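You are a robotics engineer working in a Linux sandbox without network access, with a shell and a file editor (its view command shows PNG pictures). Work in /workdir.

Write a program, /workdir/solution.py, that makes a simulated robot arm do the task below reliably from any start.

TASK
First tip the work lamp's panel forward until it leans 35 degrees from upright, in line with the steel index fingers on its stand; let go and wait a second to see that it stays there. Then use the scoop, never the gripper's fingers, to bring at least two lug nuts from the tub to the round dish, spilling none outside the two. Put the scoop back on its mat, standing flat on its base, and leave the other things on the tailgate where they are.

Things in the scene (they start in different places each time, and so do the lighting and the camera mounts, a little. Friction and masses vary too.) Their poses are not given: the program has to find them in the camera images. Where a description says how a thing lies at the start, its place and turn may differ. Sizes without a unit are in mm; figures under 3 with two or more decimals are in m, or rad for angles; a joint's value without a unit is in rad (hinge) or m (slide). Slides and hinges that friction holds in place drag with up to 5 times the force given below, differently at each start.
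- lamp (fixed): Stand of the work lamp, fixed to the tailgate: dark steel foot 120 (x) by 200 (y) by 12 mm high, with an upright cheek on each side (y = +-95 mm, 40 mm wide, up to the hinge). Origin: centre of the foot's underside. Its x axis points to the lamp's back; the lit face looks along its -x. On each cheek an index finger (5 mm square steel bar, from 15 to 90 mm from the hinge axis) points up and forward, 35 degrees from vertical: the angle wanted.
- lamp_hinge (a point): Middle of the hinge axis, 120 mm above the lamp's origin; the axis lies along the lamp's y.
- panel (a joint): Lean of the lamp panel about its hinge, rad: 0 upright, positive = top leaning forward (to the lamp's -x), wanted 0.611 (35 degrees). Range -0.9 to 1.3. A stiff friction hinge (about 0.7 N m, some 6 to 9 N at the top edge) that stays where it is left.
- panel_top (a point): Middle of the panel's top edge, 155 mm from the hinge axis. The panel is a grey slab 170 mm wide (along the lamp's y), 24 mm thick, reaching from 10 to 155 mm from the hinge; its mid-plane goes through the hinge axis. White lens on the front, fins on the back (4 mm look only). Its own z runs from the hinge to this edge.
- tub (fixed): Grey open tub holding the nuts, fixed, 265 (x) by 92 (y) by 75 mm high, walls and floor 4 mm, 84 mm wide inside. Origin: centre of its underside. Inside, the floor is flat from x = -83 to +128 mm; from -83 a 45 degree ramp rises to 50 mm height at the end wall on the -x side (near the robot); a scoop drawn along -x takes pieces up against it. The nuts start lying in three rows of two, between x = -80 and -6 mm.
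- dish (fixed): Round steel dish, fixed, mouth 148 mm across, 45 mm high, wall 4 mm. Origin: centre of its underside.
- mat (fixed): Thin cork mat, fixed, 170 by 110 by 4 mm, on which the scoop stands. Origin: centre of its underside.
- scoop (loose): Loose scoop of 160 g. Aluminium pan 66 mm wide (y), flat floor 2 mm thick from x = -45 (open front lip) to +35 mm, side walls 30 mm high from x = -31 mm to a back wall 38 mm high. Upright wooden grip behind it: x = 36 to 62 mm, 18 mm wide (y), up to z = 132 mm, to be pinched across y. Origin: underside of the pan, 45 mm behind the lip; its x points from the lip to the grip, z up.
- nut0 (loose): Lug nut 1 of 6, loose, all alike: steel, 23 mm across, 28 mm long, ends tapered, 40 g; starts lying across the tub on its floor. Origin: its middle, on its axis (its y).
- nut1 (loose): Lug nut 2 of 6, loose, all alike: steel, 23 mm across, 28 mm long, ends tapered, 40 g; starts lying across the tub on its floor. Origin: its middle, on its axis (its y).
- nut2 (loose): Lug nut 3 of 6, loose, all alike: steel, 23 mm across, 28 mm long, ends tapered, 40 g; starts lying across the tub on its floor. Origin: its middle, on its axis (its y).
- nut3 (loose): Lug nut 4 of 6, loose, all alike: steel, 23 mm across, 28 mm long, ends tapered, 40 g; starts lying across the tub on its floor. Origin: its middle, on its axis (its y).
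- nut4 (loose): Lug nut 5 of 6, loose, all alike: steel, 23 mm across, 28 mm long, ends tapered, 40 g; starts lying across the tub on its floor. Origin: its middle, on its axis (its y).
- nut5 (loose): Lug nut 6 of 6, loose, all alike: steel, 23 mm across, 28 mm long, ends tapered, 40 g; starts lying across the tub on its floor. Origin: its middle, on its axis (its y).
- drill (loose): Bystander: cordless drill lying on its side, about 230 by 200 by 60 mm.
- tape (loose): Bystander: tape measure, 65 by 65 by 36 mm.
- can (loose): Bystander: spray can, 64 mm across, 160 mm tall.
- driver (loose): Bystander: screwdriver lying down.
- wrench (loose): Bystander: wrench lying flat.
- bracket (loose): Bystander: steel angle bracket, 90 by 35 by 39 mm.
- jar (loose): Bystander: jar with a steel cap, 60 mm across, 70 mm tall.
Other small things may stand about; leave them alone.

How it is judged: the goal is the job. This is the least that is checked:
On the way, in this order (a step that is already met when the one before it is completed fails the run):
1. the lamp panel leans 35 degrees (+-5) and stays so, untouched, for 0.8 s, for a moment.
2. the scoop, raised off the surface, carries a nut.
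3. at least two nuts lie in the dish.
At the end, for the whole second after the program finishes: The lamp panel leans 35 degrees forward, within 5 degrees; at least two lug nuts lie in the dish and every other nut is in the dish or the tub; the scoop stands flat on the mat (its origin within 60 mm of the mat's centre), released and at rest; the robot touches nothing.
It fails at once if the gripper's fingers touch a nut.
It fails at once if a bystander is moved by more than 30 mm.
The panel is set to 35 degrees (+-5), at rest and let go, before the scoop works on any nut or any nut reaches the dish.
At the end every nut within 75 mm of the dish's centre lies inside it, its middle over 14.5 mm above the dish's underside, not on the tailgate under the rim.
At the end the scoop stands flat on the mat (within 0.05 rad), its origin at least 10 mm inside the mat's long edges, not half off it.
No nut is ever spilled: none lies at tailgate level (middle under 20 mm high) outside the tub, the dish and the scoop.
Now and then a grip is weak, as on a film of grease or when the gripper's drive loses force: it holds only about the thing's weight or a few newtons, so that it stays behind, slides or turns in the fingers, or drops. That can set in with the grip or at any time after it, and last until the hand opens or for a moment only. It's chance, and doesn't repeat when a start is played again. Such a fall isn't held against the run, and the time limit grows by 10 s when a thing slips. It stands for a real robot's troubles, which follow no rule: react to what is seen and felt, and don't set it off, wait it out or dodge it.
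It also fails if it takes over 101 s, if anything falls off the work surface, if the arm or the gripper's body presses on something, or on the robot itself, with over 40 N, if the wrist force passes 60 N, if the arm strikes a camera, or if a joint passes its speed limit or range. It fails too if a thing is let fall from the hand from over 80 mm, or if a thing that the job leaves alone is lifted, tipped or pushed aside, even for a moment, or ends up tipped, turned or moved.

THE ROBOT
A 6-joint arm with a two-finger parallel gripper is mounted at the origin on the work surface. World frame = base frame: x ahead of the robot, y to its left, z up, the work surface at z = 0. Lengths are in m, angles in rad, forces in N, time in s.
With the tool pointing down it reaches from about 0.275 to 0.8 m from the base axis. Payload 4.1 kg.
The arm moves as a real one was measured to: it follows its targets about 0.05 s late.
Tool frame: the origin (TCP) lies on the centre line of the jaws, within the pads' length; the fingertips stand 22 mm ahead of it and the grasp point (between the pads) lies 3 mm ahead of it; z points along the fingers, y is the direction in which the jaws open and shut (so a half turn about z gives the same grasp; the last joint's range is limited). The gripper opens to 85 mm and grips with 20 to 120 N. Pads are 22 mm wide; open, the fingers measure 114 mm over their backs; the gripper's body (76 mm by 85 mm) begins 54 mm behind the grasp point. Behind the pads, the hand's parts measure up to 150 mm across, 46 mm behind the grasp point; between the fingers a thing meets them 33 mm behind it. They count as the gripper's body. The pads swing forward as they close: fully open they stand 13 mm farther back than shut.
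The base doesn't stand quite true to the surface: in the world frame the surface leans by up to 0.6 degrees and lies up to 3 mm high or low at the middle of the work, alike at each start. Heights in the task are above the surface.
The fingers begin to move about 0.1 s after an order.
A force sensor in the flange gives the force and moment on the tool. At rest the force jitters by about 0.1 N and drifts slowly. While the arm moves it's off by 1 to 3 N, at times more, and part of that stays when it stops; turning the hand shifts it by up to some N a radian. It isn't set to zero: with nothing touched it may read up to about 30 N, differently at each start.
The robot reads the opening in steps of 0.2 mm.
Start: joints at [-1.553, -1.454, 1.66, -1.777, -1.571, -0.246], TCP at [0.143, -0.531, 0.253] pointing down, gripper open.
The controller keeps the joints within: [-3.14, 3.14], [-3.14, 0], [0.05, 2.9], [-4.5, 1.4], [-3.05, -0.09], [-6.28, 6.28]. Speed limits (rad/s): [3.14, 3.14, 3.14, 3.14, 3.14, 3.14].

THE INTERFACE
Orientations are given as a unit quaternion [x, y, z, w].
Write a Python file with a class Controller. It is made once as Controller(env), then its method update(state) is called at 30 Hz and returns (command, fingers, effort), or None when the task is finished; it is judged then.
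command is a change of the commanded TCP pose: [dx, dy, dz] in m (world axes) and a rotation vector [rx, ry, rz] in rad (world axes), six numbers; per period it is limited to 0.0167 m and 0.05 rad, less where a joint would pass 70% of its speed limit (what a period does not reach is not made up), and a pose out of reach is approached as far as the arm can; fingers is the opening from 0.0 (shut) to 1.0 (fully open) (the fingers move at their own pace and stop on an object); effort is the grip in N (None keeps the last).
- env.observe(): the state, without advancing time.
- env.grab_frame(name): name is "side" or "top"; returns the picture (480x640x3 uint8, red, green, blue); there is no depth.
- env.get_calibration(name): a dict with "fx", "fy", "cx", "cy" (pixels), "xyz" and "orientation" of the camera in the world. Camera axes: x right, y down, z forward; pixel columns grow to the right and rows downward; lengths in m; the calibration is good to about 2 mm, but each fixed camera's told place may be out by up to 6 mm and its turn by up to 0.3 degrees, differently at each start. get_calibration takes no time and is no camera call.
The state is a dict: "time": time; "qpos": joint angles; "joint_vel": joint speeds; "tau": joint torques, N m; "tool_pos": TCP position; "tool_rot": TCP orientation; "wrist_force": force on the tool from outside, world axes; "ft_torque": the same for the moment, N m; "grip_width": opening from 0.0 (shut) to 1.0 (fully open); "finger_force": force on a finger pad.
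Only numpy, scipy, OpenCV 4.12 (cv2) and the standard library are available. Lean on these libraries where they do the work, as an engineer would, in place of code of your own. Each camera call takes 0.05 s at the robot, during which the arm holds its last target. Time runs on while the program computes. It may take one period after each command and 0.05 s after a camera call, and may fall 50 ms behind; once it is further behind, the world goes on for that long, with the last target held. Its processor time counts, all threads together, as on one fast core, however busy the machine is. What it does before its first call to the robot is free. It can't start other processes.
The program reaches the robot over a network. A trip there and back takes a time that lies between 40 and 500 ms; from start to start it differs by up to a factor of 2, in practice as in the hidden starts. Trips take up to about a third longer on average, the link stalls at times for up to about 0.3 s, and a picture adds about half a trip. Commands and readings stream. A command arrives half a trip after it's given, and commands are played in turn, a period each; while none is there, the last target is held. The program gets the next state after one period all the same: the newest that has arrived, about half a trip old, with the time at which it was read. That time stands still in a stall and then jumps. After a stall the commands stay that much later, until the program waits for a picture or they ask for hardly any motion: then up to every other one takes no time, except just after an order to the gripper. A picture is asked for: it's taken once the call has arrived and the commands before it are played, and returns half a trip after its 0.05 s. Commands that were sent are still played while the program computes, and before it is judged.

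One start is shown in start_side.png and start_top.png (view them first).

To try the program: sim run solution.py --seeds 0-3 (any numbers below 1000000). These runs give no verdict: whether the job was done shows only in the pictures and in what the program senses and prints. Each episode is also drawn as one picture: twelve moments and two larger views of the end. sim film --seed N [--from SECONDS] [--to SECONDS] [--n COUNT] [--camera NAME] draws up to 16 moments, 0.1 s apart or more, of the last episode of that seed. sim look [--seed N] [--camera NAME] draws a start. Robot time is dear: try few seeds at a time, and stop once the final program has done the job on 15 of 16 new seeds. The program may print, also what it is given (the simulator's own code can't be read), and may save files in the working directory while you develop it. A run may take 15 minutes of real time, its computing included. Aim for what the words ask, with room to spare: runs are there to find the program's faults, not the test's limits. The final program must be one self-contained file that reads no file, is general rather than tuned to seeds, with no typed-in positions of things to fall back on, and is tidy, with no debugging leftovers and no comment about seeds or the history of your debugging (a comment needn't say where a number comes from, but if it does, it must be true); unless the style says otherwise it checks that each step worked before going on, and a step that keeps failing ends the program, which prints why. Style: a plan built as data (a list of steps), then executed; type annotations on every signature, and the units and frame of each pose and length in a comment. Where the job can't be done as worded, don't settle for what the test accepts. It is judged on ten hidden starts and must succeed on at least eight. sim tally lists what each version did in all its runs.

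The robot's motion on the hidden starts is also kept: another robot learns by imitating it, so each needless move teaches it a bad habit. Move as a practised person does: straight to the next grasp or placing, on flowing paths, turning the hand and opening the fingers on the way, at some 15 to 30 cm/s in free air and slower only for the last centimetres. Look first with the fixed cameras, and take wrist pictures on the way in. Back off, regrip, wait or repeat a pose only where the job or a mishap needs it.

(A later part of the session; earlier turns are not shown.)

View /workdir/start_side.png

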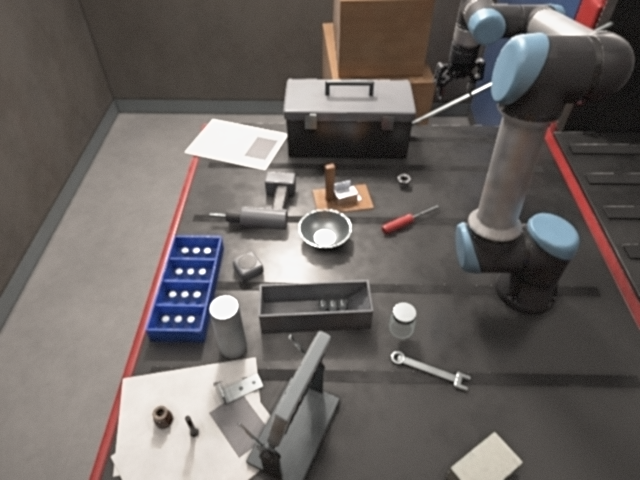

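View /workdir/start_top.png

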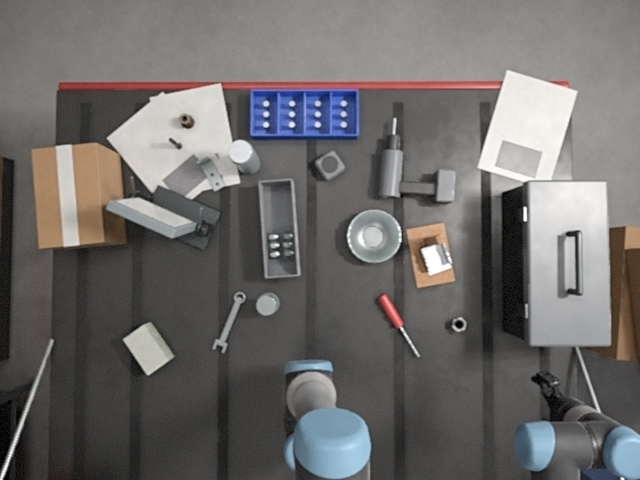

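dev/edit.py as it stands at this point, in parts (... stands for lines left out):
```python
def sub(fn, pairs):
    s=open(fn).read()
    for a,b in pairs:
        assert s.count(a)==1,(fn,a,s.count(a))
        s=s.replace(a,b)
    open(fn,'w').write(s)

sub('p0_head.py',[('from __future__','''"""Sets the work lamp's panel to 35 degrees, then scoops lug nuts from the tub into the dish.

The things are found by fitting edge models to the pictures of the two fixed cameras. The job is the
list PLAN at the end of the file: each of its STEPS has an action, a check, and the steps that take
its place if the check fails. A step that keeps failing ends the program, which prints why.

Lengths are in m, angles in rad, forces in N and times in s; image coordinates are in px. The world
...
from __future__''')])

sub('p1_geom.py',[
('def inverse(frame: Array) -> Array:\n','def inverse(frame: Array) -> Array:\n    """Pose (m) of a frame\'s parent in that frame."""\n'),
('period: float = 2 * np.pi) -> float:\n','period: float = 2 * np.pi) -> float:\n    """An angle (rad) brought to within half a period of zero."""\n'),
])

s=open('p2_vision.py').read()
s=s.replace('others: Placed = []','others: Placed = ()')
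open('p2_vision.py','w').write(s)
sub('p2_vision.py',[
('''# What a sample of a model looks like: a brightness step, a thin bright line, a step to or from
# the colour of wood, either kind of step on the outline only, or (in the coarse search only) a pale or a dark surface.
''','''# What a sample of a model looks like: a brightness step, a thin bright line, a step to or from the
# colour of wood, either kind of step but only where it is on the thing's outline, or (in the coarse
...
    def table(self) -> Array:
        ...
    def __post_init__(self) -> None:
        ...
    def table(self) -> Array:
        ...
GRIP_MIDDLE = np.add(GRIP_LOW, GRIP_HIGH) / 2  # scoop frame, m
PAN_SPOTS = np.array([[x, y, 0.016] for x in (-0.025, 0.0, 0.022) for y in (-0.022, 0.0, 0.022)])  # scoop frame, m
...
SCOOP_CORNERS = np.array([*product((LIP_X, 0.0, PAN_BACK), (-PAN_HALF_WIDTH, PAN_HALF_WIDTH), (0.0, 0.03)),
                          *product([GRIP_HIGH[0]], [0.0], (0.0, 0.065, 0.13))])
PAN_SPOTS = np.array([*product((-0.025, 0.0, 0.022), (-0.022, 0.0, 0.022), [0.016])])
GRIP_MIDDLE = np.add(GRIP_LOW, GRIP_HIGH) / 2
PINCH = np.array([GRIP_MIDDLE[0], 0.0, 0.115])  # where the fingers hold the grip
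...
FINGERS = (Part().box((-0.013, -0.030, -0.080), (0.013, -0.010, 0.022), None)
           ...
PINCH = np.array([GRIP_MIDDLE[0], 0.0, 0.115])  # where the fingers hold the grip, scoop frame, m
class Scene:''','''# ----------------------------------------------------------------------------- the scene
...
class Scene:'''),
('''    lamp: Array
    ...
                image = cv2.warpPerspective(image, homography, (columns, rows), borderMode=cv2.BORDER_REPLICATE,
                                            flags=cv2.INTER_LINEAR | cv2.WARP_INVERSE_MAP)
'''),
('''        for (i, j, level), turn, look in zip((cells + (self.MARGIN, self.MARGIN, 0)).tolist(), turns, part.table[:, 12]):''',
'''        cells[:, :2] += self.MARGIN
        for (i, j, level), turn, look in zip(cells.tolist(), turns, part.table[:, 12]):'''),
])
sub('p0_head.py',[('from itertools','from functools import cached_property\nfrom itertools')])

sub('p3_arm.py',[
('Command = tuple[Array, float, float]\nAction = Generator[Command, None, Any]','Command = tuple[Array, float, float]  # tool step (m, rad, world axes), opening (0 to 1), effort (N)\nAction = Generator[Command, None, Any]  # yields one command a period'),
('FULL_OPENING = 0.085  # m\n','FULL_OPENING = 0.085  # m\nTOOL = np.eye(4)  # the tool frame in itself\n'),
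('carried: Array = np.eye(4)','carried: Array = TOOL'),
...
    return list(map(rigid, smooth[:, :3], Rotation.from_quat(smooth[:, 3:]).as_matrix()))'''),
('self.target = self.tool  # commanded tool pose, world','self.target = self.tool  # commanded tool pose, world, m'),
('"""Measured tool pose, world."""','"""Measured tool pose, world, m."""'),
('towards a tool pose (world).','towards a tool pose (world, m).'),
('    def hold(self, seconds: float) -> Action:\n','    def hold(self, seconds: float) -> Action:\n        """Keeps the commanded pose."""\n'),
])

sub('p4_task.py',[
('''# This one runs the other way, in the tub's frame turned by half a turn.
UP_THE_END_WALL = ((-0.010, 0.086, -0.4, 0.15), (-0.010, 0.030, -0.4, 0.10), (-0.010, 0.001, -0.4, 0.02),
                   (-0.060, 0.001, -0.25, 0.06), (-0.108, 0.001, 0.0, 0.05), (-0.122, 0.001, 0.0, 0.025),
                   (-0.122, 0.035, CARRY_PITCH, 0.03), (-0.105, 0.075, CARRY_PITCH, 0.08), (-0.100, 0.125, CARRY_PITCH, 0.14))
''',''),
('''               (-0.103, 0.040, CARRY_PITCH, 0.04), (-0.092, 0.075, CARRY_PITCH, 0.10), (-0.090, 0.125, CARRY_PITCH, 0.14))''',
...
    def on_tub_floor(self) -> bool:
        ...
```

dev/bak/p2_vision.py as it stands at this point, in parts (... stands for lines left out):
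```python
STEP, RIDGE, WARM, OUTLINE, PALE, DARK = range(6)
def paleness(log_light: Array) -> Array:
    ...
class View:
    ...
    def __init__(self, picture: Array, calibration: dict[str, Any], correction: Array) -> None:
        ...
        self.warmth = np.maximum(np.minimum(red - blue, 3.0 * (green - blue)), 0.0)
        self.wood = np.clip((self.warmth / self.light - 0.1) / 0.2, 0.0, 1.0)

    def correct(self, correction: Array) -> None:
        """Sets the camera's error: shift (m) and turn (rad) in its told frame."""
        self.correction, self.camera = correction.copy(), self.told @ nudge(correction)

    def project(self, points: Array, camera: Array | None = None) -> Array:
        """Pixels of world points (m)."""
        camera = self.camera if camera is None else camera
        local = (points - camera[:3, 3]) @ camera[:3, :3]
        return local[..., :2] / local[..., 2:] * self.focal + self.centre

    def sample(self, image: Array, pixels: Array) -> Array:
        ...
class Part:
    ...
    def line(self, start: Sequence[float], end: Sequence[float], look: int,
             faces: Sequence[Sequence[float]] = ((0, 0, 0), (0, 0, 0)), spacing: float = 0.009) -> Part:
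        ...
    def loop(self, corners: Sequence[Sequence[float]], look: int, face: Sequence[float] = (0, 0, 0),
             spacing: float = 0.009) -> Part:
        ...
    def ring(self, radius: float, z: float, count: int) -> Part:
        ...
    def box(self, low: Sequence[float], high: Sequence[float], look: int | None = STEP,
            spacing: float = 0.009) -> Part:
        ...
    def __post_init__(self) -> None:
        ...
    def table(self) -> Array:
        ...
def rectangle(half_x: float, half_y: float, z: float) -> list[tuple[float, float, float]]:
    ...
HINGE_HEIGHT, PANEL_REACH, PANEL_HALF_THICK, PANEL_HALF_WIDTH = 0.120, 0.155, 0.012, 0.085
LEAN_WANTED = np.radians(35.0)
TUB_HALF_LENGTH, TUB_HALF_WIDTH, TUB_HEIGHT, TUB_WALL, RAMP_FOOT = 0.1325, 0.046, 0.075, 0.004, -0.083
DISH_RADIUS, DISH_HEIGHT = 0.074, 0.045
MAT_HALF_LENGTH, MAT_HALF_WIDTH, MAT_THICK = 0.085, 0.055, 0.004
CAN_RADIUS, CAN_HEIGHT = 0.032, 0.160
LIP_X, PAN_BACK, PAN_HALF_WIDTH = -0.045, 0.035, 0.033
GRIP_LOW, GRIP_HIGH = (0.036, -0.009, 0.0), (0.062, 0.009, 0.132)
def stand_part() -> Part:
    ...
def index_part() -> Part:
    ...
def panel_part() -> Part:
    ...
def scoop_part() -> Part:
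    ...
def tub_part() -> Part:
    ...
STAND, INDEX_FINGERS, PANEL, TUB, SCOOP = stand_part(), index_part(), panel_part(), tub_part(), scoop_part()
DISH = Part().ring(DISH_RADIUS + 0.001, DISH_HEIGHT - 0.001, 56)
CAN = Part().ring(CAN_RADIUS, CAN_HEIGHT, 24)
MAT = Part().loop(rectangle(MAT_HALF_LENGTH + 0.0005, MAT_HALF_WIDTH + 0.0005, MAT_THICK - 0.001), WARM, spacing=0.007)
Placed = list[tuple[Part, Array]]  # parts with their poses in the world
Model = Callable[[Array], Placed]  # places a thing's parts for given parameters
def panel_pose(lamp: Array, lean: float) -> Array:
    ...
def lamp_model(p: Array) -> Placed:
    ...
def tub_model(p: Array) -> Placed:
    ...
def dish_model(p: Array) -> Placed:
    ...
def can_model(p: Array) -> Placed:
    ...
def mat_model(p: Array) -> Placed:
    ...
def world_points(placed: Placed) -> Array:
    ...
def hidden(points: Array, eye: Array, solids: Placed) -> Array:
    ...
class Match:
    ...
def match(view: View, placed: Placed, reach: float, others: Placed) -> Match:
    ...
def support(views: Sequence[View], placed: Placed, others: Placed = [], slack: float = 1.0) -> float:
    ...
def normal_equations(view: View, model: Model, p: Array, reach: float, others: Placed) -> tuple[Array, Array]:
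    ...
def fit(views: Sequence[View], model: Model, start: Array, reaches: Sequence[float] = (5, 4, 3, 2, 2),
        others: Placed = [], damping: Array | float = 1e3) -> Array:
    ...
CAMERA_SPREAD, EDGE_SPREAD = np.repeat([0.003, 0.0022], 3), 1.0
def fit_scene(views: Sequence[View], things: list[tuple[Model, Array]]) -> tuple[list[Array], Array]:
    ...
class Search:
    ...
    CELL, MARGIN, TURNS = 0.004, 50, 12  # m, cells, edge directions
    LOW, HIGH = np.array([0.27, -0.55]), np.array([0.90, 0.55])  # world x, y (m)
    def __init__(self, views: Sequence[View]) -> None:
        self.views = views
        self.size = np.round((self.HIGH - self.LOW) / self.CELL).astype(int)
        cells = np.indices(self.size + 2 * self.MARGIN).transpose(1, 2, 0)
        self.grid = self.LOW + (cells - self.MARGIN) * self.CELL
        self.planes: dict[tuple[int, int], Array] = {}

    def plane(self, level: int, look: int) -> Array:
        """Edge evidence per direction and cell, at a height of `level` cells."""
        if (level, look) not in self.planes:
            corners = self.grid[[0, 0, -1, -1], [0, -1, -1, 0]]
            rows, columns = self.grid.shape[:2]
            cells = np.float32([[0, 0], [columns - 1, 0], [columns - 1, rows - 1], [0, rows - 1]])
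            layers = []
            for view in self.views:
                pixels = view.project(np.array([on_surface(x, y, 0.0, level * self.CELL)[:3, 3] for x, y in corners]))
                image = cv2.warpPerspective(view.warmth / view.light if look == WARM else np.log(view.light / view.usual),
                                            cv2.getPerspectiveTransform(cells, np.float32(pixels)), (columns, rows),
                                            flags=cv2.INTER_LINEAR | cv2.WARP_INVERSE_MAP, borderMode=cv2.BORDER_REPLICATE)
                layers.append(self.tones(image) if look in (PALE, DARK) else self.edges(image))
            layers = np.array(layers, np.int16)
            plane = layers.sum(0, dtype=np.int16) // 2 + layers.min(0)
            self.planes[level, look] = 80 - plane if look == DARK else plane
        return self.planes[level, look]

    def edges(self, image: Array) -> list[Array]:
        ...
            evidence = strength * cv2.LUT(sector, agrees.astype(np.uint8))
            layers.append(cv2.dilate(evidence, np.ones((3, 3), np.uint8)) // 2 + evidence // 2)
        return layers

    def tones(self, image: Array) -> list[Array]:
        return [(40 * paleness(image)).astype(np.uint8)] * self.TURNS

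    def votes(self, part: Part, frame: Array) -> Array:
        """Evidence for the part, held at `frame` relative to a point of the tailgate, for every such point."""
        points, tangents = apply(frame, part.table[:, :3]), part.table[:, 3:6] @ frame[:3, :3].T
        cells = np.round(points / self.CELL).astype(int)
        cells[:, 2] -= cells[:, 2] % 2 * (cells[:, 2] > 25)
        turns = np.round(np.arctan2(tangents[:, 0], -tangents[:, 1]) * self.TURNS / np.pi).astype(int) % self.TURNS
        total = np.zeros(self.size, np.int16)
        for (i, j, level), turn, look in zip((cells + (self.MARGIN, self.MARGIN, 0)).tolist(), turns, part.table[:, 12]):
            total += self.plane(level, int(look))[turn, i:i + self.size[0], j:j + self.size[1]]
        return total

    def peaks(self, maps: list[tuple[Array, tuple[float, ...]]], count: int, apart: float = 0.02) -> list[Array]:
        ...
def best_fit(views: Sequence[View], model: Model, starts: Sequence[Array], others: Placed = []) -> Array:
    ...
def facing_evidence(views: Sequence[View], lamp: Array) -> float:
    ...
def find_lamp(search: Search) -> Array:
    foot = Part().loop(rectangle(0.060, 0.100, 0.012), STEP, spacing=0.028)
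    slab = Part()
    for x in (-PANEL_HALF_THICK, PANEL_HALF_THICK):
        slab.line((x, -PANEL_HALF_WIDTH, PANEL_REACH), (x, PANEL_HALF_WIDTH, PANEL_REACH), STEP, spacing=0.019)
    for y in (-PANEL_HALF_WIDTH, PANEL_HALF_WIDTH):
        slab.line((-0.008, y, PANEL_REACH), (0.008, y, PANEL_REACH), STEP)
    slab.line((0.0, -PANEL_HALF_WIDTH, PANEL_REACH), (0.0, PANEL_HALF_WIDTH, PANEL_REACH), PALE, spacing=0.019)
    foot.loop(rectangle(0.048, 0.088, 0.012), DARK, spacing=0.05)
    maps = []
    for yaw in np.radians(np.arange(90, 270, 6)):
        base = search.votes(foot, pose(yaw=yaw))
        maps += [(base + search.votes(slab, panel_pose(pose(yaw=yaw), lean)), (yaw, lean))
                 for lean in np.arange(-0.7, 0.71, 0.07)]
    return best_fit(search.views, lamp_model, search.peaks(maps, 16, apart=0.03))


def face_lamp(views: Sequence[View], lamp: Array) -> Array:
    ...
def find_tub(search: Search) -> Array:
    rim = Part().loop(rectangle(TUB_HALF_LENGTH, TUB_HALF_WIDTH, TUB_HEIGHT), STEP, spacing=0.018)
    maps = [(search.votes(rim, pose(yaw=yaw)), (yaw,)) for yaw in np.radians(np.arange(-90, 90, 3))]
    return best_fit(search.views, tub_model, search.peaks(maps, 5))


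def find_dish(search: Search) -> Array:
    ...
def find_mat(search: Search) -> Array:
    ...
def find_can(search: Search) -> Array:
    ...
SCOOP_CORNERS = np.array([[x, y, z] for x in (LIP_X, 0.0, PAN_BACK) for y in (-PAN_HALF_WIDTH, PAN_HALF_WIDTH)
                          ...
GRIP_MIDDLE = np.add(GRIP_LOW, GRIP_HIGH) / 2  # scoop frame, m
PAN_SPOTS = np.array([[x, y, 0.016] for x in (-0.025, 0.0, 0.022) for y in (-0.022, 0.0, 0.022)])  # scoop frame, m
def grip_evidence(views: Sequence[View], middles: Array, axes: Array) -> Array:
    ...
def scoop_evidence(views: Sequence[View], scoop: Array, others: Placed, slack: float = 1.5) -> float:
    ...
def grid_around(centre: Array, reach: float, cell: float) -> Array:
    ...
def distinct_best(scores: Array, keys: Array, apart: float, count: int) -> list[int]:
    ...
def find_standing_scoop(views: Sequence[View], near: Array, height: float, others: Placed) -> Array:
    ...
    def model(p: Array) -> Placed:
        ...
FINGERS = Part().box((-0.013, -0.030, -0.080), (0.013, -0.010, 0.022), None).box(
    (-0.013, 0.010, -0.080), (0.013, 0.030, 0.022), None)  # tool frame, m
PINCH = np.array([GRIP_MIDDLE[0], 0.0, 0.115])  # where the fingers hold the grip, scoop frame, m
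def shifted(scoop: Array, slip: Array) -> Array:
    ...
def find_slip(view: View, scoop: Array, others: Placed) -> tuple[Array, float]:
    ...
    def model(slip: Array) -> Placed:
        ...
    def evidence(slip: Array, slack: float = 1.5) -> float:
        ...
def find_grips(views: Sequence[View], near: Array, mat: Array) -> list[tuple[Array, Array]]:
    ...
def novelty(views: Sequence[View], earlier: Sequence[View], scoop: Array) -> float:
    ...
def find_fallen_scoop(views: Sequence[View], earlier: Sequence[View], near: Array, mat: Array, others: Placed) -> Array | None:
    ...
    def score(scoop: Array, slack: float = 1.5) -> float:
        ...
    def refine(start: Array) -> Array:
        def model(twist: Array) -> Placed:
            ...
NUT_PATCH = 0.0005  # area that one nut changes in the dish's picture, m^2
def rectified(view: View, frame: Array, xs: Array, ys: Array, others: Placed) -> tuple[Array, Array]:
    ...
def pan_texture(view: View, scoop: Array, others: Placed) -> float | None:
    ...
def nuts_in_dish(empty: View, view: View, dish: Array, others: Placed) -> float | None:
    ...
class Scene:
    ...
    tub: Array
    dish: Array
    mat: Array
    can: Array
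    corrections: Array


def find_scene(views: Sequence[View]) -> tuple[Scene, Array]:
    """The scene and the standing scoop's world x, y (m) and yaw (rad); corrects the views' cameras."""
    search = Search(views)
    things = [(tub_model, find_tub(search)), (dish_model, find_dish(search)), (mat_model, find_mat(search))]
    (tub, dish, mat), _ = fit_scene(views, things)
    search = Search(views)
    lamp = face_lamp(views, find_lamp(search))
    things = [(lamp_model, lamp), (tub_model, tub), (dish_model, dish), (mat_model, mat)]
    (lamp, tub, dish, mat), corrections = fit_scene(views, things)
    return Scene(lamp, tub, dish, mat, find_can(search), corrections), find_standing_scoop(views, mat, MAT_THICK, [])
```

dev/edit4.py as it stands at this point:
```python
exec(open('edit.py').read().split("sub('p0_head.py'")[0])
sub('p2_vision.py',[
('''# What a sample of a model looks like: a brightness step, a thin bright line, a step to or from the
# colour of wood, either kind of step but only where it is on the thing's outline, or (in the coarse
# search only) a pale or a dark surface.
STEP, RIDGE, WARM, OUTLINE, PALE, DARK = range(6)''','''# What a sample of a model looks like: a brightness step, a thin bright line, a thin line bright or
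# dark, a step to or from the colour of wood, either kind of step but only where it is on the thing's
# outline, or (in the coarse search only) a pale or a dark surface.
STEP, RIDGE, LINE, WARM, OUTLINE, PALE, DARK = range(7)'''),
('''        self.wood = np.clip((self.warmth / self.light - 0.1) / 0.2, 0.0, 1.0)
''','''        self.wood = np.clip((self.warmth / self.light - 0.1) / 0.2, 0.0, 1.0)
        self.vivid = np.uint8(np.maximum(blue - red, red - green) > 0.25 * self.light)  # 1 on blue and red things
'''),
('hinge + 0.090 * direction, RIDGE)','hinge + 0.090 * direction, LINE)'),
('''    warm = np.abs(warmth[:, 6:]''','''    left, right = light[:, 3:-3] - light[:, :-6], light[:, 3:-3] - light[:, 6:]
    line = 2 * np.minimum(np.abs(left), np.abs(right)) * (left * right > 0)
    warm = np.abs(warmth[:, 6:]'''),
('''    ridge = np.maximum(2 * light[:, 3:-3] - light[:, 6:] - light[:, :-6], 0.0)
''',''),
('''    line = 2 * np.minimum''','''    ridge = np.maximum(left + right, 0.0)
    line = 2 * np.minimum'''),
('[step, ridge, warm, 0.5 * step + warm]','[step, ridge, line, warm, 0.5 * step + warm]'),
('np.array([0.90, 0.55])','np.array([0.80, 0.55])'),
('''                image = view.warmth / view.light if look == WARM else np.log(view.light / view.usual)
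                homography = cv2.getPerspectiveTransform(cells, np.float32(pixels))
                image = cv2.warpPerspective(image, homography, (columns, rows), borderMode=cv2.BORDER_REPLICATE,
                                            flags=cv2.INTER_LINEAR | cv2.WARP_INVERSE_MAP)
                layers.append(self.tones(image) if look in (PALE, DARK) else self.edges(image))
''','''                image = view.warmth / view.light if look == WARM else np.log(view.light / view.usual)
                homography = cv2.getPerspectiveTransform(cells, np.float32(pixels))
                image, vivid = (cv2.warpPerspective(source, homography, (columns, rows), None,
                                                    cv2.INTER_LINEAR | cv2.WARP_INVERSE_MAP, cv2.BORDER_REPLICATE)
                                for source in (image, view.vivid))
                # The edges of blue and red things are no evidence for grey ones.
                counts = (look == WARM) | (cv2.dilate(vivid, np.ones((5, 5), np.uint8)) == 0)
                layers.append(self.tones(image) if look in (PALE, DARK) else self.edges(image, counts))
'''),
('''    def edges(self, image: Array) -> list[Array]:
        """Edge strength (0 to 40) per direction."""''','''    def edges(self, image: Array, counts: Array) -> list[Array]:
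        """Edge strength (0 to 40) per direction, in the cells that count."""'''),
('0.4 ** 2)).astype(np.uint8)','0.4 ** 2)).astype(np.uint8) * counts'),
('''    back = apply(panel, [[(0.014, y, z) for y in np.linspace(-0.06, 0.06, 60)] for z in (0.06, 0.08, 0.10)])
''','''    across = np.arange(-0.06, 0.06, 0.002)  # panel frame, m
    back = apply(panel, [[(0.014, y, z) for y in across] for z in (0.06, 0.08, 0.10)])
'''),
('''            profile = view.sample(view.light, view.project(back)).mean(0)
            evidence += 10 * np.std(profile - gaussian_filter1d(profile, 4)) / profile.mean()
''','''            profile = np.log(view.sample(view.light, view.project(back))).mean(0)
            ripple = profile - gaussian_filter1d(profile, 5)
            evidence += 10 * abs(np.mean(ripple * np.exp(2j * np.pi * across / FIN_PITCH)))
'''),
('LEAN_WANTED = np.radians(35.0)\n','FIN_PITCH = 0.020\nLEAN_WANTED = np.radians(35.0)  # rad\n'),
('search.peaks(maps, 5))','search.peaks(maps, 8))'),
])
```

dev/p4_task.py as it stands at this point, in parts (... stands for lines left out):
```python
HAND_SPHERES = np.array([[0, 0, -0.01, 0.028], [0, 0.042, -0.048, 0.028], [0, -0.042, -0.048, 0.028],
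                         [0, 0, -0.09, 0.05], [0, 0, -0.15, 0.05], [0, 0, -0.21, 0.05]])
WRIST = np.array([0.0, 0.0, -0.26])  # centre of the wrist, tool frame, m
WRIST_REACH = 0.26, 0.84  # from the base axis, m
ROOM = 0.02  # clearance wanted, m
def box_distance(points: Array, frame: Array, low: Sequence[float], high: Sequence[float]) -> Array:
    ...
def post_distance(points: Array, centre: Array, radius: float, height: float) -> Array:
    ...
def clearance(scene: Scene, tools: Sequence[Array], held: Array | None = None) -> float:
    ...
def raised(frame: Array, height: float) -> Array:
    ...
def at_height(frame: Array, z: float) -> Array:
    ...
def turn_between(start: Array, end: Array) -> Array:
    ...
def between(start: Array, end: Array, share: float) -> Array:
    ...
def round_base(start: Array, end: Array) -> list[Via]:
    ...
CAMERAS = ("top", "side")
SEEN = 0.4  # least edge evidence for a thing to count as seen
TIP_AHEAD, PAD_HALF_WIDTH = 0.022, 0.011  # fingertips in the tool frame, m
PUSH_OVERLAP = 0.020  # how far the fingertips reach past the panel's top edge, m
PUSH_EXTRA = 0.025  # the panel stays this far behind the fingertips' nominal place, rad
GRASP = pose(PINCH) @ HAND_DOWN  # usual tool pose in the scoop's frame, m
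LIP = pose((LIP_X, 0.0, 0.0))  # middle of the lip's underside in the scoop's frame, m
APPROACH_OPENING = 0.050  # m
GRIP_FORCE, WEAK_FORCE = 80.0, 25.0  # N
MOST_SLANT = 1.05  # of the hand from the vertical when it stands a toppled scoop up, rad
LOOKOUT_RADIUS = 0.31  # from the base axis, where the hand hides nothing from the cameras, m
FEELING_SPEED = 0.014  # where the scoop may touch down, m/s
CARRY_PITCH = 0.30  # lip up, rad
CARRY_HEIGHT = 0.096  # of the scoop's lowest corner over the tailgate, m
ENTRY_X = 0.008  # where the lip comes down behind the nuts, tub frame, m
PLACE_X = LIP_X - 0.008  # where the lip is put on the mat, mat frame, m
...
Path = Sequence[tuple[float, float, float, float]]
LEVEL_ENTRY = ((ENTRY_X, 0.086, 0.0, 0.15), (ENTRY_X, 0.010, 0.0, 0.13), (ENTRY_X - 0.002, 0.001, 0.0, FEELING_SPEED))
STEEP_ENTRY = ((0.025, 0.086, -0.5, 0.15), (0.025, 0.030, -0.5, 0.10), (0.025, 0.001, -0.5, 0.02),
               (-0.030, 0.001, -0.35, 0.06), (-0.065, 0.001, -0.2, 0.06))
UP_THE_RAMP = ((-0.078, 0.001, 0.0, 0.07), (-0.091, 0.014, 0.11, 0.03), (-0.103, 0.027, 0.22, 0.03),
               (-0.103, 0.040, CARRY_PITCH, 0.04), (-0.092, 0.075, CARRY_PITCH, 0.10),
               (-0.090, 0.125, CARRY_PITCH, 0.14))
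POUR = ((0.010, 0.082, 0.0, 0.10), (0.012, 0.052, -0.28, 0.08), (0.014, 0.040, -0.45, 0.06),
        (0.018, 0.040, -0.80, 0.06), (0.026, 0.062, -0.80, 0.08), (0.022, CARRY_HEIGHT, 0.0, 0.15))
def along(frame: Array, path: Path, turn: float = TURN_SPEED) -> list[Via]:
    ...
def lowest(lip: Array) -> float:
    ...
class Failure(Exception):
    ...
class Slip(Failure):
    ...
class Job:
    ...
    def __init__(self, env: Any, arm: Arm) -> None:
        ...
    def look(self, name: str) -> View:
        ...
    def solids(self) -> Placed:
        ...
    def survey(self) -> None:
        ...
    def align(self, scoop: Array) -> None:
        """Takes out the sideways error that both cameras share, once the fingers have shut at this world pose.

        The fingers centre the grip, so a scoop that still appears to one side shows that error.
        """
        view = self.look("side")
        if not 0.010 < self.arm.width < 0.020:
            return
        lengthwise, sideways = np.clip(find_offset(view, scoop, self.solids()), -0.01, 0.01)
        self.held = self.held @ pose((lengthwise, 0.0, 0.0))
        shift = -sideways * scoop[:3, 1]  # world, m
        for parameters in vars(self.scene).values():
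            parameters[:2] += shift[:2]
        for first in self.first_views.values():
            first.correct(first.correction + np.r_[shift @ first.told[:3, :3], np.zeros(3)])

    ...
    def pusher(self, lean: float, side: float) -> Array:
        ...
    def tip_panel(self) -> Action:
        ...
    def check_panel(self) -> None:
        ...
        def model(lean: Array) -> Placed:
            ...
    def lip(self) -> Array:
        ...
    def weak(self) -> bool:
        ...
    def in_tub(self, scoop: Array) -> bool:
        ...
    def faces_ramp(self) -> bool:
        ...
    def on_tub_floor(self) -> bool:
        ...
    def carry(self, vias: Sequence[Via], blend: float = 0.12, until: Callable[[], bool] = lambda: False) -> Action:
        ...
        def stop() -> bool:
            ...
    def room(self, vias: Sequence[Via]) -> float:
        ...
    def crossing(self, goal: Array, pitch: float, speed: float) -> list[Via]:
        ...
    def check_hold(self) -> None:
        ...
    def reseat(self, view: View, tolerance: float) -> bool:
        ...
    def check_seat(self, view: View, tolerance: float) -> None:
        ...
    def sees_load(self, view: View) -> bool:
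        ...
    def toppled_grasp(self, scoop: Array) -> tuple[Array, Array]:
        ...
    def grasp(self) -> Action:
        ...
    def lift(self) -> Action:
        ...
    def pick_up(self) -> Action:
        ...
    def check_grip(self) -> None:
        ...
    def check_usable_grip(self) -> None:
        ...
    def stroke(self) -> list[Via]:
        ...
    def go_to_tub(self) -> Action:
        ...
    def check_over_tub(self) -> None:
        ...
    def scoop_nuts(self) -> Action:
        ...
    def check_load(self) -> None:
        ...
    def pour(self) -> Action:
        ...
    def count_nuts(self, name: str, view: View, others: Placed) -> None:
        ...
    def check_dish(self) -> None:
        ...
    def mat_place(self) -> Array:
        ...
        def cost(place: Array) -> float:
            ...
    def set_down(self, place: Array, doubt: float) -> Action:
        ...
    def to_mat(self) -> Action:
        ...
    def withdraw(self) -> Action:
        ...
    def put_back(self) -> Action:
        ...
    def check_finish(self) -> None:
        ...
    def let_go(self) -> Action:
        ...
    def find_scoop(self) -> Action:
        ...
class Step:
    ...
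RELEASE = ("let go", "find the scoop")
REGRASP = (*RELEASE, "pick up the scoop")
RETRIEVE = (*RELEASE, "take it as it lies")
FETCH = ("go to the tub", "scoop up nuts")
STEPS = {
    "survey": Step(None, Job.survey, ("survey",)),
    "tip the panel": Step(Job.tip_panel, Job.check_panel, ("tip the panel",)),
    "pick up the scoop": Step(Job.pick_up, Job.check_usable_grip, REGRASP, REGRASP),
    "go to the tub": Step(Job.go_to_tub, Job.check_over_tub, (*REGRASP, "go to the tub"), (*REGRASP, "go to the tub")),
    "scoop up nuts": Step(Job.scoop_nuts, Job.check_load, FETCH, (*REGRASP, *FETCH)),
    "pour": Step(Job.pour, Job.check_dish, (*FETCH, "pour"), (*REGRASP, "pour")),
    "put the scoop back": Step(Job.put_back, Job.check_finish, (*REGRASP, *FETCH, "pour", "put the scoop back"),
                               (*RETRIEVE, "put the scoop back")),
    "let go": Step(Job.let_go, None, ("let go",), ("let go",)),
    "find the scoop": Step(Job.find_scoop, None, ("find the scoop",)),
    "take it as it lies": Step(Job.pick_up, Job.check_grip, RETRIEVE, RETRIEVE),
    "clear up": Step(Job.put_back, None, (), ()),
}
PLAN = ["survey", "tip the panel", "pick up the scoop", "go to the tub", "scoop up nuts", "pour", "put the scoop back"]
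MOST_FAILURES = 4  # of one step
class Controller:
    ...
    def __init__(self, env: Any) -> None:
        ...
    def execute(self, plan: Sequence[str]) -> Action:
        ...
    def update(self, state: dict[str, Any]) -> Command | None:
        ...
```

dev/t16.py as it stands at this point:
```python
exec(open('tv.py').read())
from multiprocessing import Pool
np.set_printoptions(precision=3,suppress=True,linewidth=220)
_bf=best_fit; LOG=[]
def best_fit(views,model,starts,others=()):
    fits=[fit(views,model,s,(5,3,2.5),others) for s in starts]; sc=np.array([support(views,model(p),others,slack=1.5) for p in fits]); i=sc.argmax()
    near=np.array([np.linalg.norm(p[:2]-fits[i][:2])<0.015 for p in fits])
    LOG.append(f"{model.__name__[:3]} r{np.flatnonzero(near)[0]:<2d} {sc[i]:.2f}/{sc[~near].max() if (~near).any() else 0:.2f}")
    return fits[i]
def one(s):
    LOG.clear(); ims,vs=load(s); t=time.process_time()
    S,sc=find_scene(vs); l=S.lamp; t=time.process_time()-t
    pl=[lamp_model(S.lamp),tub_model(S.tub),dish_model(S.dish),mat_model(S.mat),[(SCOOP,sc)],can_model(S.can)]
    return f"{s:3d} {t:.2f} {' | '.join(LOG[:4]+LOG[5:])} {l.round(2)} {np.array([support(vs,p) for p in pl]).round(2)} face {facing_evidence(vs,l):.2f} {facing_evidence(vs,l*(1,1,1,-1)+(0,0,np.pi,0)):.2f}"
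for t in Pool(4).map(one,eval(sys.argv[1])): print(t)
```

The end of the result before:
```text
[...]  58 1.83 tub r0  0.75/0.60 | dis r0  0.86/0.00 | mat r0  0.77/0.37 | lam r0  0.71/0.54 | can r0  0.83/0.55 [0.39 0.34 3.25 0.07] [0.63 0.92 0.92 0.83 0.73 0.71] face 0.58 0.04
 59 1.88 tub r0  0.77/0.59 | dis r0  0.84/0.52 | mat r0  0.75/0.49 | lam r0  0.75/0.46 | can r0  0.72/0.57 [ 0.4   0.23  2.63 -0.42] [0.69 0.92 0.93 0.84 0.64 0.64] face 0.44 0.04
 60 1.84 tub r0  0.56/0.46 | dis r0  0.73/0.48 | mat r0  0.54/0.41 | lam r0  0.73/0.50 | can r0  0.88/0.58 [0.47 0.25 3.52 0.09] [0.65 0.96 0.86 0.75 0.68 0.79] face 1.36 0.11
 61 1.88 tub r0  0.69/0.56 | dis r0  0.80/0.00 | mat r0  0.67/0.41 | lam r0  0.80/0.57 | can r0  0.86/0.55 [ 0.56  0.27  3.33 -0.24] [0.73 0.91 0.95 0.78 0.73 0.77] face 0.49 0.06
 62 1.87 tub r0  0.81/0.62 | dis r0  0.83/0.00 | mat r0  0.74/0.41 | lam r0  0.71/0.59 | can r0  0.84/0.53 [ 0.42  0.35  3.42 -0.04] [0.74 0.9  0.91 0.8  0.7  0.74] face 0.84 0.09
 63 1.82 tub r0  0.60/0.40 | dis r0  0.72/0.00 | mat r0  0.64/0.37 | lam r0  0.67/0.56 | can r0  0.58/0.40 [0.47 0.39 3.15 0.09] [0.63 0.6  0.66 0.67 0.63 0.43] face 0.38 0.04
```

```bash
cd /workdir/dev; cat > edit5.py <<'E'
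exec(open('edit.py').read().split("sub('p0_head.py'")[0])
sub('p2_vision.py',[
('''    def project(self''','''    def shift(self, offset: Array) -> None:
        """Moves the camera by world x, y (m)."""
        self.correct(self.correction + np.r_[offset @ self.told[:2, :3], np.zeros(3)])

    def project(self'''),
('self.planes: dict[tuple[int, int], Array]','self.planes: dict[tuple[int, int, bool], Array]'),
('''    def plane(self, level: int, look: int) -> Array:
        """Edge evidence per direction and cell, at a height of `level` cells."""
        if (level, look) not in self.planes:''','''    def plane(self, level: int, look: int, grey: bool) -> Array:
        """Edge evidence per direction and cell, at a height of `level` cells; if `grey`, none by blue or red things."""
        if (level, look, grey) not in self.planes:'''),
('''                # The edges of blue and red things are no evidence for grey ones.
                counts = (look == WARM) | (cv2.dilate(vivid, np.ones((5, 5), np.uint8)) == 0)
''','''                counts = grey * cv2.dilate(vivid, np.ones((5, 5), np.uint8)) == 0
'''),
('''            self.planes[level, look] = 80 - plane if look == DARK else plane
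        return self.planes[level, look]''','''            self.planes[level, look, grey] = 80 - plane if look == DARK else plane
        return self.planes[level, look, grey]'''),
('def votes(self, part: Part, frame: Array) -> Array:','def votes(self, part: Part, frame: Array, grey: bool = False) -> Array:'),
('self.plane(level, int(look))[','self.plane(level, int(look), grey)['),
('search.votes(foot, pose(yaw=yaw))','search.votes(foot, pose(yaw=yaw), grey=True)'),
('panel_pose(pose(yaw=yaw), lean))','panel_pose(pose(yaw=yaw), lean), grey=True)'),
('search.votes(rim, pose(yaw=yaw))','search.votes(rim, pose(yaw=yaw), grey=True)'),
('''def find_scene(''','''def find_flat_things(search: Search) -> list[tuple[Model, Array]]:
    """Models and parameters of the tub, the dish and the mat."""
    return [(tub_model, find_tub(search)), (dish_model, find_dish(search)), (mat_model, find_mat(search))]


def reconcile(views: Sequence[View], things: list[tuple[Model, Array]]) -> None:
    """Shifts the two cameras, half each, until each on its own puts the things in the same places."""
    def place(view: View, model: Model, p: Array) -> Array:
        starts = [np.r_[xy, p[2:]] for xy in grid_around(p, 0.012, 0.012)]
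        starts.sort(key=lambda start: -support([view], model(start), slack=2.5))
        return best_fit([view], model, starts[:2])[:2]

    gap = np.median([place(views[0], *thing) - place(views[1], *thing) for thing in things], axis=0)
    views[0].shift(-gap / 2)
    views[1].shift(gap / 2)


def find_scene('''),
('''    search = Search(views)
    things = [(tub_model, find_tub(search)), (dish_model, find_dish(search)), (mat_model, find_mat(search))]
    tub, dish, mat = fit_scene(views, things)
    search = Search(views)
    lamp = face_lamp(views, find_lamp(search))
    things = [(lamp_model, lamp), (tub_model, tub), (dish_model, dish), (mat_model, mat)]
    lamp, tub, dish, mat = fit_scene(views, things)
''','''    reconcile(views, find_flat_things(Search(views)))
    search = Search(views)
    things = find_flat_things(search)
    tub, dish, mat = fit_scene(views, things)
    lamp = face_lamp(views, find_lamp(search))
    things = [(lamp_model, lamp), (tub_model, tub), (dish_model, dish), (mat_model, mat)]
    lamp, tub, dish, mat = fit_scene(views, things)
'''),
])
sub('p4_task.py',[
('shift = -sideways * scoop[:3, 1]  # world, m','shift = -sideways * scoop[:2, 1]  # world x, y (m)'),
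('parameters[:2] += shift[:2]','parameters[:2] += shift'),
('first.correct(first.correction + np.r_[shift @ first.told[:3, :3], np.zeros(3)])','first.shift(shift)'),
])
E
python3 edit5.py; sed -i "s/LOG\[:4\]+LOG\[5:\]/LOG[9:13]+LOG[14:]/" t16.py; python3 t16.py "[110,*range(64)]"
```

```text
110 2.37 tub r0  0.84/0.61 | dis r0  0.92/0.61 | mat r0  0.74/0.44 | lam r0  0.74/0.51 | can r0  0.90/0.64 [ 0.54  0.31  3.11 -0.38] [0.65 0.92 0.92 0.74 0.7  0.84] face 0.59 0.15
  0 2.39 tub r0  0.89/0.67 | dis r0  0.88/0.00 | mat r0  0.81/0.46 | lam r0  0.71/0.60 | can r0  0.81/0.58 [0.52 0.28 3.18 0.04] [0.64 0.89 0.91 0.79 0.68 0.68] face 1.08 0.12
  1 2.17 tub r0  0.90/0.66 | dis r0  0.91/0.49 | mat r0  0.86/0.00 | lam r0  0.69/0.50 | can r1  0.62/0.56 [ 0.58  0.26  3.04 -0.34] [0.62 0.88 0.9  0.84 0.71 0.5 ] face 0.74 0.03
  2 2.13 tub r0  0.94/0.75 | dis r0  0.96/0.00 | mat r0  0.84/0.00 | lam r0  0.74/0.44 | can r0  0.80/0.51 [ 0.41  0.31  3.49 -0.4 ] [0.65 0.93 0.94 0.83 0.63 0.71] face 0.49 0.06
  3 2.19 tub r0  0.89/0.69 | dis r0  0.96/0.00 | mat r0  0.84/0.41 | lam r0  0.67/0.46 | can r0  0.82/0.60 [ 0.47  0.25  3.01 -0.52] [0.62 0.87 0.95 0.82 0.58 0.71] face 0.70 0.06
  4 2.35 tub r0  0.88/0.62 | dis r0  0.93/0.00 | mat r0  0.81/0.00 | lam r0  0.74/0.57 | can r0  0.83/0.56 [ 0.53  0.32  3.26 -0.11] [0.67 0.87 0.94 0.78 0.65 0.71] face 0.66 0.07
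  5 2.42 tub r0  0.93/0.71 | dis r0  0.94/0.45 | mat r0  0.80/0.00 | lam r0  0.75/0.55 | can r0  0.76/0.60 [ 0.57  0.32  3.35 -0.03] [0.68 0.92 0.94 0.83 0.67 0.66] face 1.22 0.06
  6 2.28 tub r0  0.89/0.66 | dis r0  0.92/0.00 | mat r0  0.86/0.41 | lam r0  0.74/0.52 | can r0  0.66/0.53 [0.5  0.31 2.77 0.18] [0.69 0.89 0.89 0.84 0.57 0.55] face 2.49 0.02
  7 2.08 tub r0  0.88/0.72 | dis r0  0.91/0.00 | mat r0  0.82/0.00 | lam r0  0.72/0.56 | can r0  0.87/0.68 [0.63 0.25 3.1  0.12] [0.67 0.87 0.89 0.79 0.63 0.78] face 2.77 0.03
  8 2.03 tub r0  0.94/0.63 | dis r0  0.96/0.00 | mat r0  0.85/0.00 | lam r0  0.71/0.52 | can r0  0.85/0.56 [0.47 0.37 3.65 0.1 ] [0.64 0.94 0.94 0.84 0.62 0.74] face 2.37 0.16
  9 2.26 tub r0  0.83/0.64 | dis r0  0.89/0.00 | mat r0  0.76/0.33 | lam r0  0.67/0.54 | can r3  0.55/0.54 [ 0.63  0.31  2.88 -0.03] [0.63 0.88 0.87 0.77 0.66 0.47] face 1.30 0.03
 10 2.37 tub r0  0.82/0.59 | dis r0  0.93/0.00 | mat r0  0.77/0.48 | lam r0  0.71/0.47 | can r0  0.80/0.58 [ 0.53  0.26  2.54 -0.18] [0.65 0.81 0.93 0.75 0.74 0.68] face 0.57 0.06
 11 2.28 tub r0  0.94/0.70 | dis r0  0.97/0.00 | mat r0  0.87/0.50 | lam r0  0.75/0.44 | can r0  0.81/0.58 [ 0.45  0.26  3.   -0.47] [0.69 0.93 0.96 0.85 0.59 0.69] face 0.72 0.06
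 12 2.22 tub r0  0.90/0.64 | dis r0  0.93/0.53 | mat r0  0.76/0.41 | lam r0  0.72/0.57 | can r0  0.87/0.66 [ 0.57  0.27  3.09 -0.13] [0.65 0.9  0.92 0.76 0.71 0.78] face 0.75 0.06
 13 2.36 tub r0  0.88/0.68 | dis r0  0.91/0.00 | mat r0  0.78/0.00 | lam r0  0.75/0.57 | can r5  0.51/0.50 [0.38 0.35 3.15 0.07] [0.67 0.87 0.88 0.76 0.67 0.4 ] face 0.49 0.04
 14 2.31 tub r0  0.96/0.68 | dis r0  0.96/0.00 | mat r0  0.86/0.00 | lam r0  0.76/0.53 | can r0  0.79/0.63 [ 0.58  0.38  3.54 -0.08] [0.69 0.95 0.95 0.85 0.65 0.73] face 1.18 0.09
 15 2.35 tub r0  0.95/0.69 | dis r0  0.96/0.51 | mat r0  0.76/0.50 | lam r0  0.72/0.56 | can r4  0.65/0.64 [ 0.6   0.33  2.62 -0.13] [0.66 0.94 0.93 0.73 0.67 0.56] face 1.08 0.10
 16 2.38 tub r0  0.93/0.70 | dis r0  0.92/0.58 | mat r0  0.70/0.41 | lam r0  0.71/0.46 | can r0  0.84/0.62 [ 0.55  0.3   2.89 -0.4 ] [0.63 0.93 0.87 0.69 0.66 0.72] face 0.54 0.16
 17 2.19 tub r0  0.92/0.67 | dis r0  0.92/0.00 | mat r0  0.70/0.38 | lam r0  0.70/0.46 | can r0  0.77/0.61 [ 0.44  0.34  3.19 -0.41] [0.63 0.92 0.89 0.7  0.71 0.66] face 0.54 0.08
 18 2.12 tub r0  0.95/0.69 | dis r0  0.93/0.00 | mat r0  0.85/0.34 | lam r0  0.80/0.67 | can r0  0.83/0.53 [0.38 0.37 2.71 0.18] [0.74 0.95 0.92 0.84 0.69 0.73] face 1.36 0.04
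 19 2.26 tub r0  0.93/0.69 | dis r0  0.92/0.00 | mat r0  0.62/0.36 | lam r1  0.70/0.44 | can r0  0.88/0.67 [ 0.56  0.38  3.21 -0.33] [0.62 0.93 0.89 0.63 0.7  0.79] face 0.58 0.06
 20 2.23 tub r0  0.96/0.69 | dis r0  0.96/0.00 | mat r0  0.80/0.48 | lam r0  0.78/0.50 | can r0  0.77/0.56 [ 0.49  0.35  3.24 -0.27] [0.71 0.95 0.94 0.78 0.62 0.66] face 0.72 0.14
 21 2.13 tub r0  0.88/0.66 | dis r0  0.91/0.00 | mat r0  0.87/0.48 | lam r0  0.70/0.40 | can r0  0.84/0.55 [ 0.39  0.3   3.28 -0.49] [0.61 0.87 0.93 0.85 0.66 0.75] face 0.60 0.12
 22 2.16 tub r0  0.92/0.70 | dis r0  0.96/0.00 | mat r0  0.82/0.54 | lam r0  0.78/0.56 | can r0  0.74/0.57 [ 0.48  0.39  3.   -0.21] [0.71 0.91 0.94 0.81 0.67 0.63] face 0.63 0.05
 23 2.14 tub r0  0.95/0.71 | dis r0  0.96/0.51 | mat r0  0.80/0.00 | lam r0  0.72/0.58 | can r0  0.93/0.59 [ 0.52  0.36  2.88 -0.02] [0.71 0.96 0.95 0.8  0.62 0.88] face 0.53 0.06
 24 2.27 tub r0  0.86/0.65 | dis r0  0.93/0.00 | mat r0  0.58/0.34 | lam r0  0.68/0.55 | can r0  0.82/0.62 [ 0.5   0.32  2.81 -0.13] [0.63 0.84 0.91 0.74 0.68 0.68] face 0.70 0.10
 25 2.25 tub r0  0.94/0.66 | dis r0  0.93/0.00 | mat r0  0.70/0.38 | lam r0  0.66/0.38 | can r0  0.89/0.67 [ 0.35  0.34  3.25 -0.58] [0.62 0.93 0.95 0.68 0.62 0.83] face 0.60 0.24
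 26 2.20 tub r0  0.88/0.64 | dis r0  0.93/0.00 | mat r0  0.83/0.00 | lam r0  0.75/0.53 | can r0  0.85/0.51 [0.39 0.32 3.26 0.05] [0.67 0.87 0.92 0.81 0.74 0.75] face 0.55 0.13
 27 2.16 tub r0  0.95/0.70 | dis r0  0.93/0.00 | mat r0  0.80/0.00 | lam r0  0.76/0.51 | can r0  0.78/0.60 [ 0.58  0.38  3.58 -0.17] [0.7  0.94 0.92 0.81 0.67 0.66] face 0.50 0.23
 28 2.12 tub r0  0.96/0.71 | dis r0  0.91/0.47 | mat r0  0.75/0.00 | lam r0  0.77/0.52 | can r0  0.92/0.59 [ 0.56  0.31  2.82 -0.38] [0.7  0.94 0.89 0.74 0.72 0.87] face 0.76 0.08
 29 2.20 tub r0  0.88/0.65 | dis r0  0.93/0.00 | mat r0  0.81/0.45 | lam r0  0.65/0.41 | can r0  0.82/0.62 [ 0.41  0.27  3.14 -0.47] [0.66 0.88 0.94 0.81 0.63 0.69] face 0.56 0.12
 30 2.27 tub r0  0.76/0.52 | dis r0  0.92/0.63 | mat r0  0.70/0.44 | lam r0  0.70/0.52 | can r0  0.88/0.61 [0.59 0.31 2.9  0.03] [0.65 0.87 0.89 0.69 0.7  0.8 ] face 1.32 0.20
 31 2.15 tub r0  0.89/0.64 | dis r0  0.96/0.00 | mat r0  0.83/0.44 | lam r0  0.82/0.63 | can r1  0.64/0.64 [ 0.51  0.34  2.94 -0.02] [0.75 0.88 0.95 0.8  0.73 0.58] face 0.52 0.06
 32 2.08 tub r0  0.91/0.68 | dis r0  0.95/0.00 | mat r0  0.84/0.49 | lam r0  0.74/0.58 | can r0  0.68/0.54 [ 0.48  0.35  2.93 -0.06] [0.68 0.9  0.93 0.83 0.68 0.53] face 0.60 0.06
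 33 2.16 tub r0  0.94/0.68 | dis r0  0.94/0.49 | mat r0  0.79/0.39 | lam r0  0.70/0.44 | can r0  0.80/0.56 [ 0.45  0.34  2.91 -0.53] [0.65 0.94 0.92 0.79 0.66 0.67] face 0.67 0.10
 34 2.25 tub r0  0.90/0.69 | dis r0  0.94/0.00 | mat r0  0.84/0.44 | lam r0  0.77/0.49 | can r0  0.86/0.62 [ 0.42  0.31  3.15 -0.2 ] [0.7  0.9  0.93 0.85 0.65 0.79] face 0.63 0.05
 35 2.21 tub r0  0.88/0.67 | dis r0  0.95/0.00 | mat r0  0.85/0.00 | lam r0  0.72/0.45 | can r0  0.83/0.53 [ 0.58  0.29  3.06 -0.51] [0.66 0.88 0.94 0.84 0.68 0.72] face 0.77 0.10
 36 2.19 tub r0  0.93/0.69 | dis r0  0.96/0.41 | mat r0  0.85/0.42 | lam r0  0.76/0.57 | can r0  0.75/0.61 [ 0.56  0.35  3.1  -0.05] [0.73 0.92 0.96 0.83 0.74 0.65] face 0.74 0.07
 37 2.15 tub r0  0.88/0.63 | dis r0  0.95/0.00 | mat r0  0.82/0.49 | lam r0  0.65/0.39 | can r0  0.81/0.46 [ 0.46  0.36  3.47 -0.32] [0.57 0.87 0.94 0.8  0.67 0.69] face 0.60 0.07
 38 2.15 tub r0  0.95/0.71 | dis r0  0.93/0.00 | mat r0  0.63/0.44 | lam r0  0.71/0.58 | can r0  0.90/0.67 [0.56 0.36 3.61 0.14] [0.65 0.95 0.91 0.69 0.64 0.85] face 1.85 0.11
 39 2.15 tub r0  0.93/0.69 | dis r0  0.96/0.00 | mat r0  0.87/0.00 | lam r0  0.74/0.50 | can r0  0.88/0.55 [ 0.55  0.37  2.77 -0.13] [0.67 0.93 0.94 0.85 0.63 0.81] face 0.73 0.04
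 40 2.09 tub r0  0.88/0.64 | dis r0  0.94/0.00 | mat r0  0.81/0.51 | lam r0  0.75/0.55 | can r0  0.82/0.52 [ 0.56  0.38  2.87 -0.05] [0.67 0.91 0.91 0.79 0.69 0.7 ] face 0.89 0.03
 41 2.22 tub r0  0.88/0.65 | dis r0  0.95/0.00 | mat r0  0.83/0.51 | lam r0  0.66/0.49 | can r0  0.87/0.56 [0.61 0.32 3.09 0.08] [0.62 0.89 0.94 0.83 0.71 0.78] face 1.67 0.05
 42 2.22 tub r0  0.94/0.71 | dis r0  0.95/0.00 | mat r0  0.84/0.36 | lam r0  0.81/0.62 | can r0  0.90/0.54 [ 0.44  0.39  3.02 -0.06] [0.74 0.94 0.94 0.83 0.73 0.83] face 0.54 0.04
 43 1.99 tub r0  0.90/0.68 | dis r0  0.88/0.40 | mat r0  0.84/0.33 | lam r0  0.78/0.55 | can r0  0.84/0.59 [ 0.49  0.27  3.58 -0.12] [0.71 0.88 0.87 0.82 0.62 0.74] face 0.66 0.04
 44 2.16 tub r0  0.85/0.63 | dis r0  0.94/0.00 | mat r0  0.64/0.38 | lam r0  0.60/0.42 | can r0  0.77/0.51 [ 0.38  0.32  3.74 -0.47] [0.61 0.83 0.93 0.63 0.64 0.64] face 0.71 0.12
 45 2.09 tub r0  0.94/0.75 | dis r0  0.96/0.00 | mat r0  0.86/0.00 | lam r0  0.73/0.51 | can r4  0.57/0.57 [ 0.5   0.31  3.   -0.2 ] [0.65 0.93 0.95 0.84 0.74 0.47] face 0.61 0.11
 46 2.38 tub r0  0.88/0.64 | dis r0  0.96/0.46 | mat r0  0.82/0.41 | lam r0  0.77/0.60 | can r0  0.86/0.58 [0.43 0.31 3.24 0.14] [0.72 0.87 0.95 0.79 0.71 0.77] face 1.29 0.02
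 47 2.17 tub r0  0.89/0.65 | dis r0  0.94/0.00 | mat r0  0.74/0.46 | lam r0  0.71/0.54 | can r0  0.82/0.64 [0.41 0.24 2.67 0.16] [0.68 0.88 0.95 0.79 0.65 0.72] face 1.39 0.07
 48 1.96 tub r0  0.89/0.65 | dis r0  0.95/0.00 | mat r0  0.86/0.40 | lam r0  0.72/0.62 | can r0  0.64/0.56 [ 0.59  0.27  3.15 -0.09] [0.66 0.89 0.94 0.84 0.64 0.55] face 0.57 0.06
 49 2.14 tub r0  0.87/0.64 | dis r0  0.93/0.00 | mat r0  0.85/0.49 | lam r0  0.75/0.54 | can r0  0.83/0.60 [ 0.48  0.25  2.89 -0.07] [0.71 0.86 0.93 0.83 0.62 0.7 ] face 0.56 0.05
 50 2.16 tub r0  0.95/0.73 | dis r0  0.96/0.00 | mat r0  0.71/0.40 | lam r0  0.72/0.48 | can r0  0.82/0.69 [ 0.6   0.38  3.   -0.41] [0.68 0.95 0.92 0.7  0.68 0.69] face 0.41 0.14
 51 2.35 tub r0  0.92/0.68 | dis r0  0.94/0.00 | mat r0  0.87/0.46 | lam r0  0.71/0.49 | can r0  0.78/0.62 [0.44 0.32 2.73 0.02] [0.62 0.91 0.92 0.85 0.63 0.67] face 0.63 0.13
 52 1.93 tub r0  0.94/0.70 | dis r0  0.91/0.00 | mat r0  0.79/0.38 | lam r0  0.72/0.51 | can r0  0.86/0.64 [ 0.44  0.38  2.9  -0.11] [0.66 0.95 0.88 0.77 0.62 0.77] face 0.67 0.03
 53 2.13 tub r0  0.88/0.66 | dis r0  0.89/0.00 | mat r0  0.79/0.42 | lam r0  0.76/0.53 | can r0  0.86/0.63 [ 0.38  0.33  3.47 -0.5 ] [0.71 0.89 0.87 0.78 0.72 0.79] face 0.68 0.11
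 54 2.12 tub r0  0.93/0.69 | dis r0  0.94/0.00 | mat r0  0.83/0.42 | lam r0  0.69/0.48 | can r2  0.55/0.53 [ 0.43  0.29  2.86 -0.52] [0.68 0.94 0.93 0.8  0.73 0.45] face 0.77 0.12
 55 2.07 tub r0  0.93/0.69 | dis r0  0.93/0.00 | mat r0  0.77/0.00 | lam r0  0.71/0.57 | can r0  0.82/0.54 [ 0.47  0.22  2.99 -0.21] [0.64 0.92 0.91 0.76 0.69 0.7 ] face 0.57 0.07
 56 2.30 tub r0  0.88/0.67 | dis r0  0.97/0.00 | mat r0  0.82/0.54 | lam r0  0.71/0.51 | can r0  0.83/0.58 [ 0.43  0.3   3.45 -0.34] [0.65 0.88 0.96 0.81 0.7  0.71] face 0.49 0.06
 57 2.11 tub r0  0.85/0.66 | dis r0  0.91/0.00 | mat r0  0.71/0.43 | lam r0  0.76/0.51 | can r0  0.81/0.54 [ 0.45  0.23  2.51 -0.41] [0.68 0.86 0.88 0.69 0.72 0.7 ] face 0.67 0.11
 58 2.02 tub r0  0.92/0.74 | dis r0  0.94/0.48 | mat r0  0.84/0.00 | lam r0  0.71/0.54 | can r0  0.83/0.56 [0.39 0.34 3.25 0.07] [0.63 0.92 0.92 0.83 0.73 0.71] face 0.58 0.04
 59 2.11 tub r0  0.93/0.69 | dis r0  0.95/0.00 | mat r0  0.85/0.54 | lam r0  0.75/0.46 | can r0  0.72/0.62 [ 0.4   0.23  2.63 -0.42] [0.69 0.92 0.93 0.84 0.64 0.64] face 0.44 0.04
 60 2.12 tub r0  0.96/0.72 | dis r0  0.88/0.00 | mat r0  0.64/0.46 | lam r0  0.73/0.50 | can r0  0.88/0.57 [0.47 0.25 3.52 0.09] [0.65 0.96 0.86 0.75 0.68 0.79] face 1.36 0.11
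 61 2.10 tub r0  0.91/0.66 | dis r0  0.96/0.00 | mat r0  0.80/0.00 | lam r0  0.80/0.57 | can r0  0.85/0.59 [ 0.56  0.27  3.33 -0.24] [0.73 0.91 0.95 0.78 0.73 0.77] face 0.49 0.06
 62 2.19 tub r0  0.90/0.68 | dis r0  0.93/0.00 | mat r0  0.83/0.00 | lam r0  0.71/0.57 | can r0  0.84/0.55 [ 0.42  0.36  3.42 -0.04] [0.74 0.9  0.91 0.8  0.7  0.74] face 0.84 0.09
 63 2.28 tub r0  0.92/0.68 | dis r0  0.95/0.00 | mat r0  0.81/0.00 | lam r0  0.75/0.59 | can r0  0.78/0.58 [0.47 0.38 3.14 0.1 ] [0.69 0.93 0.94 0.82 0.67 0.64] face 0.59 0.04
```

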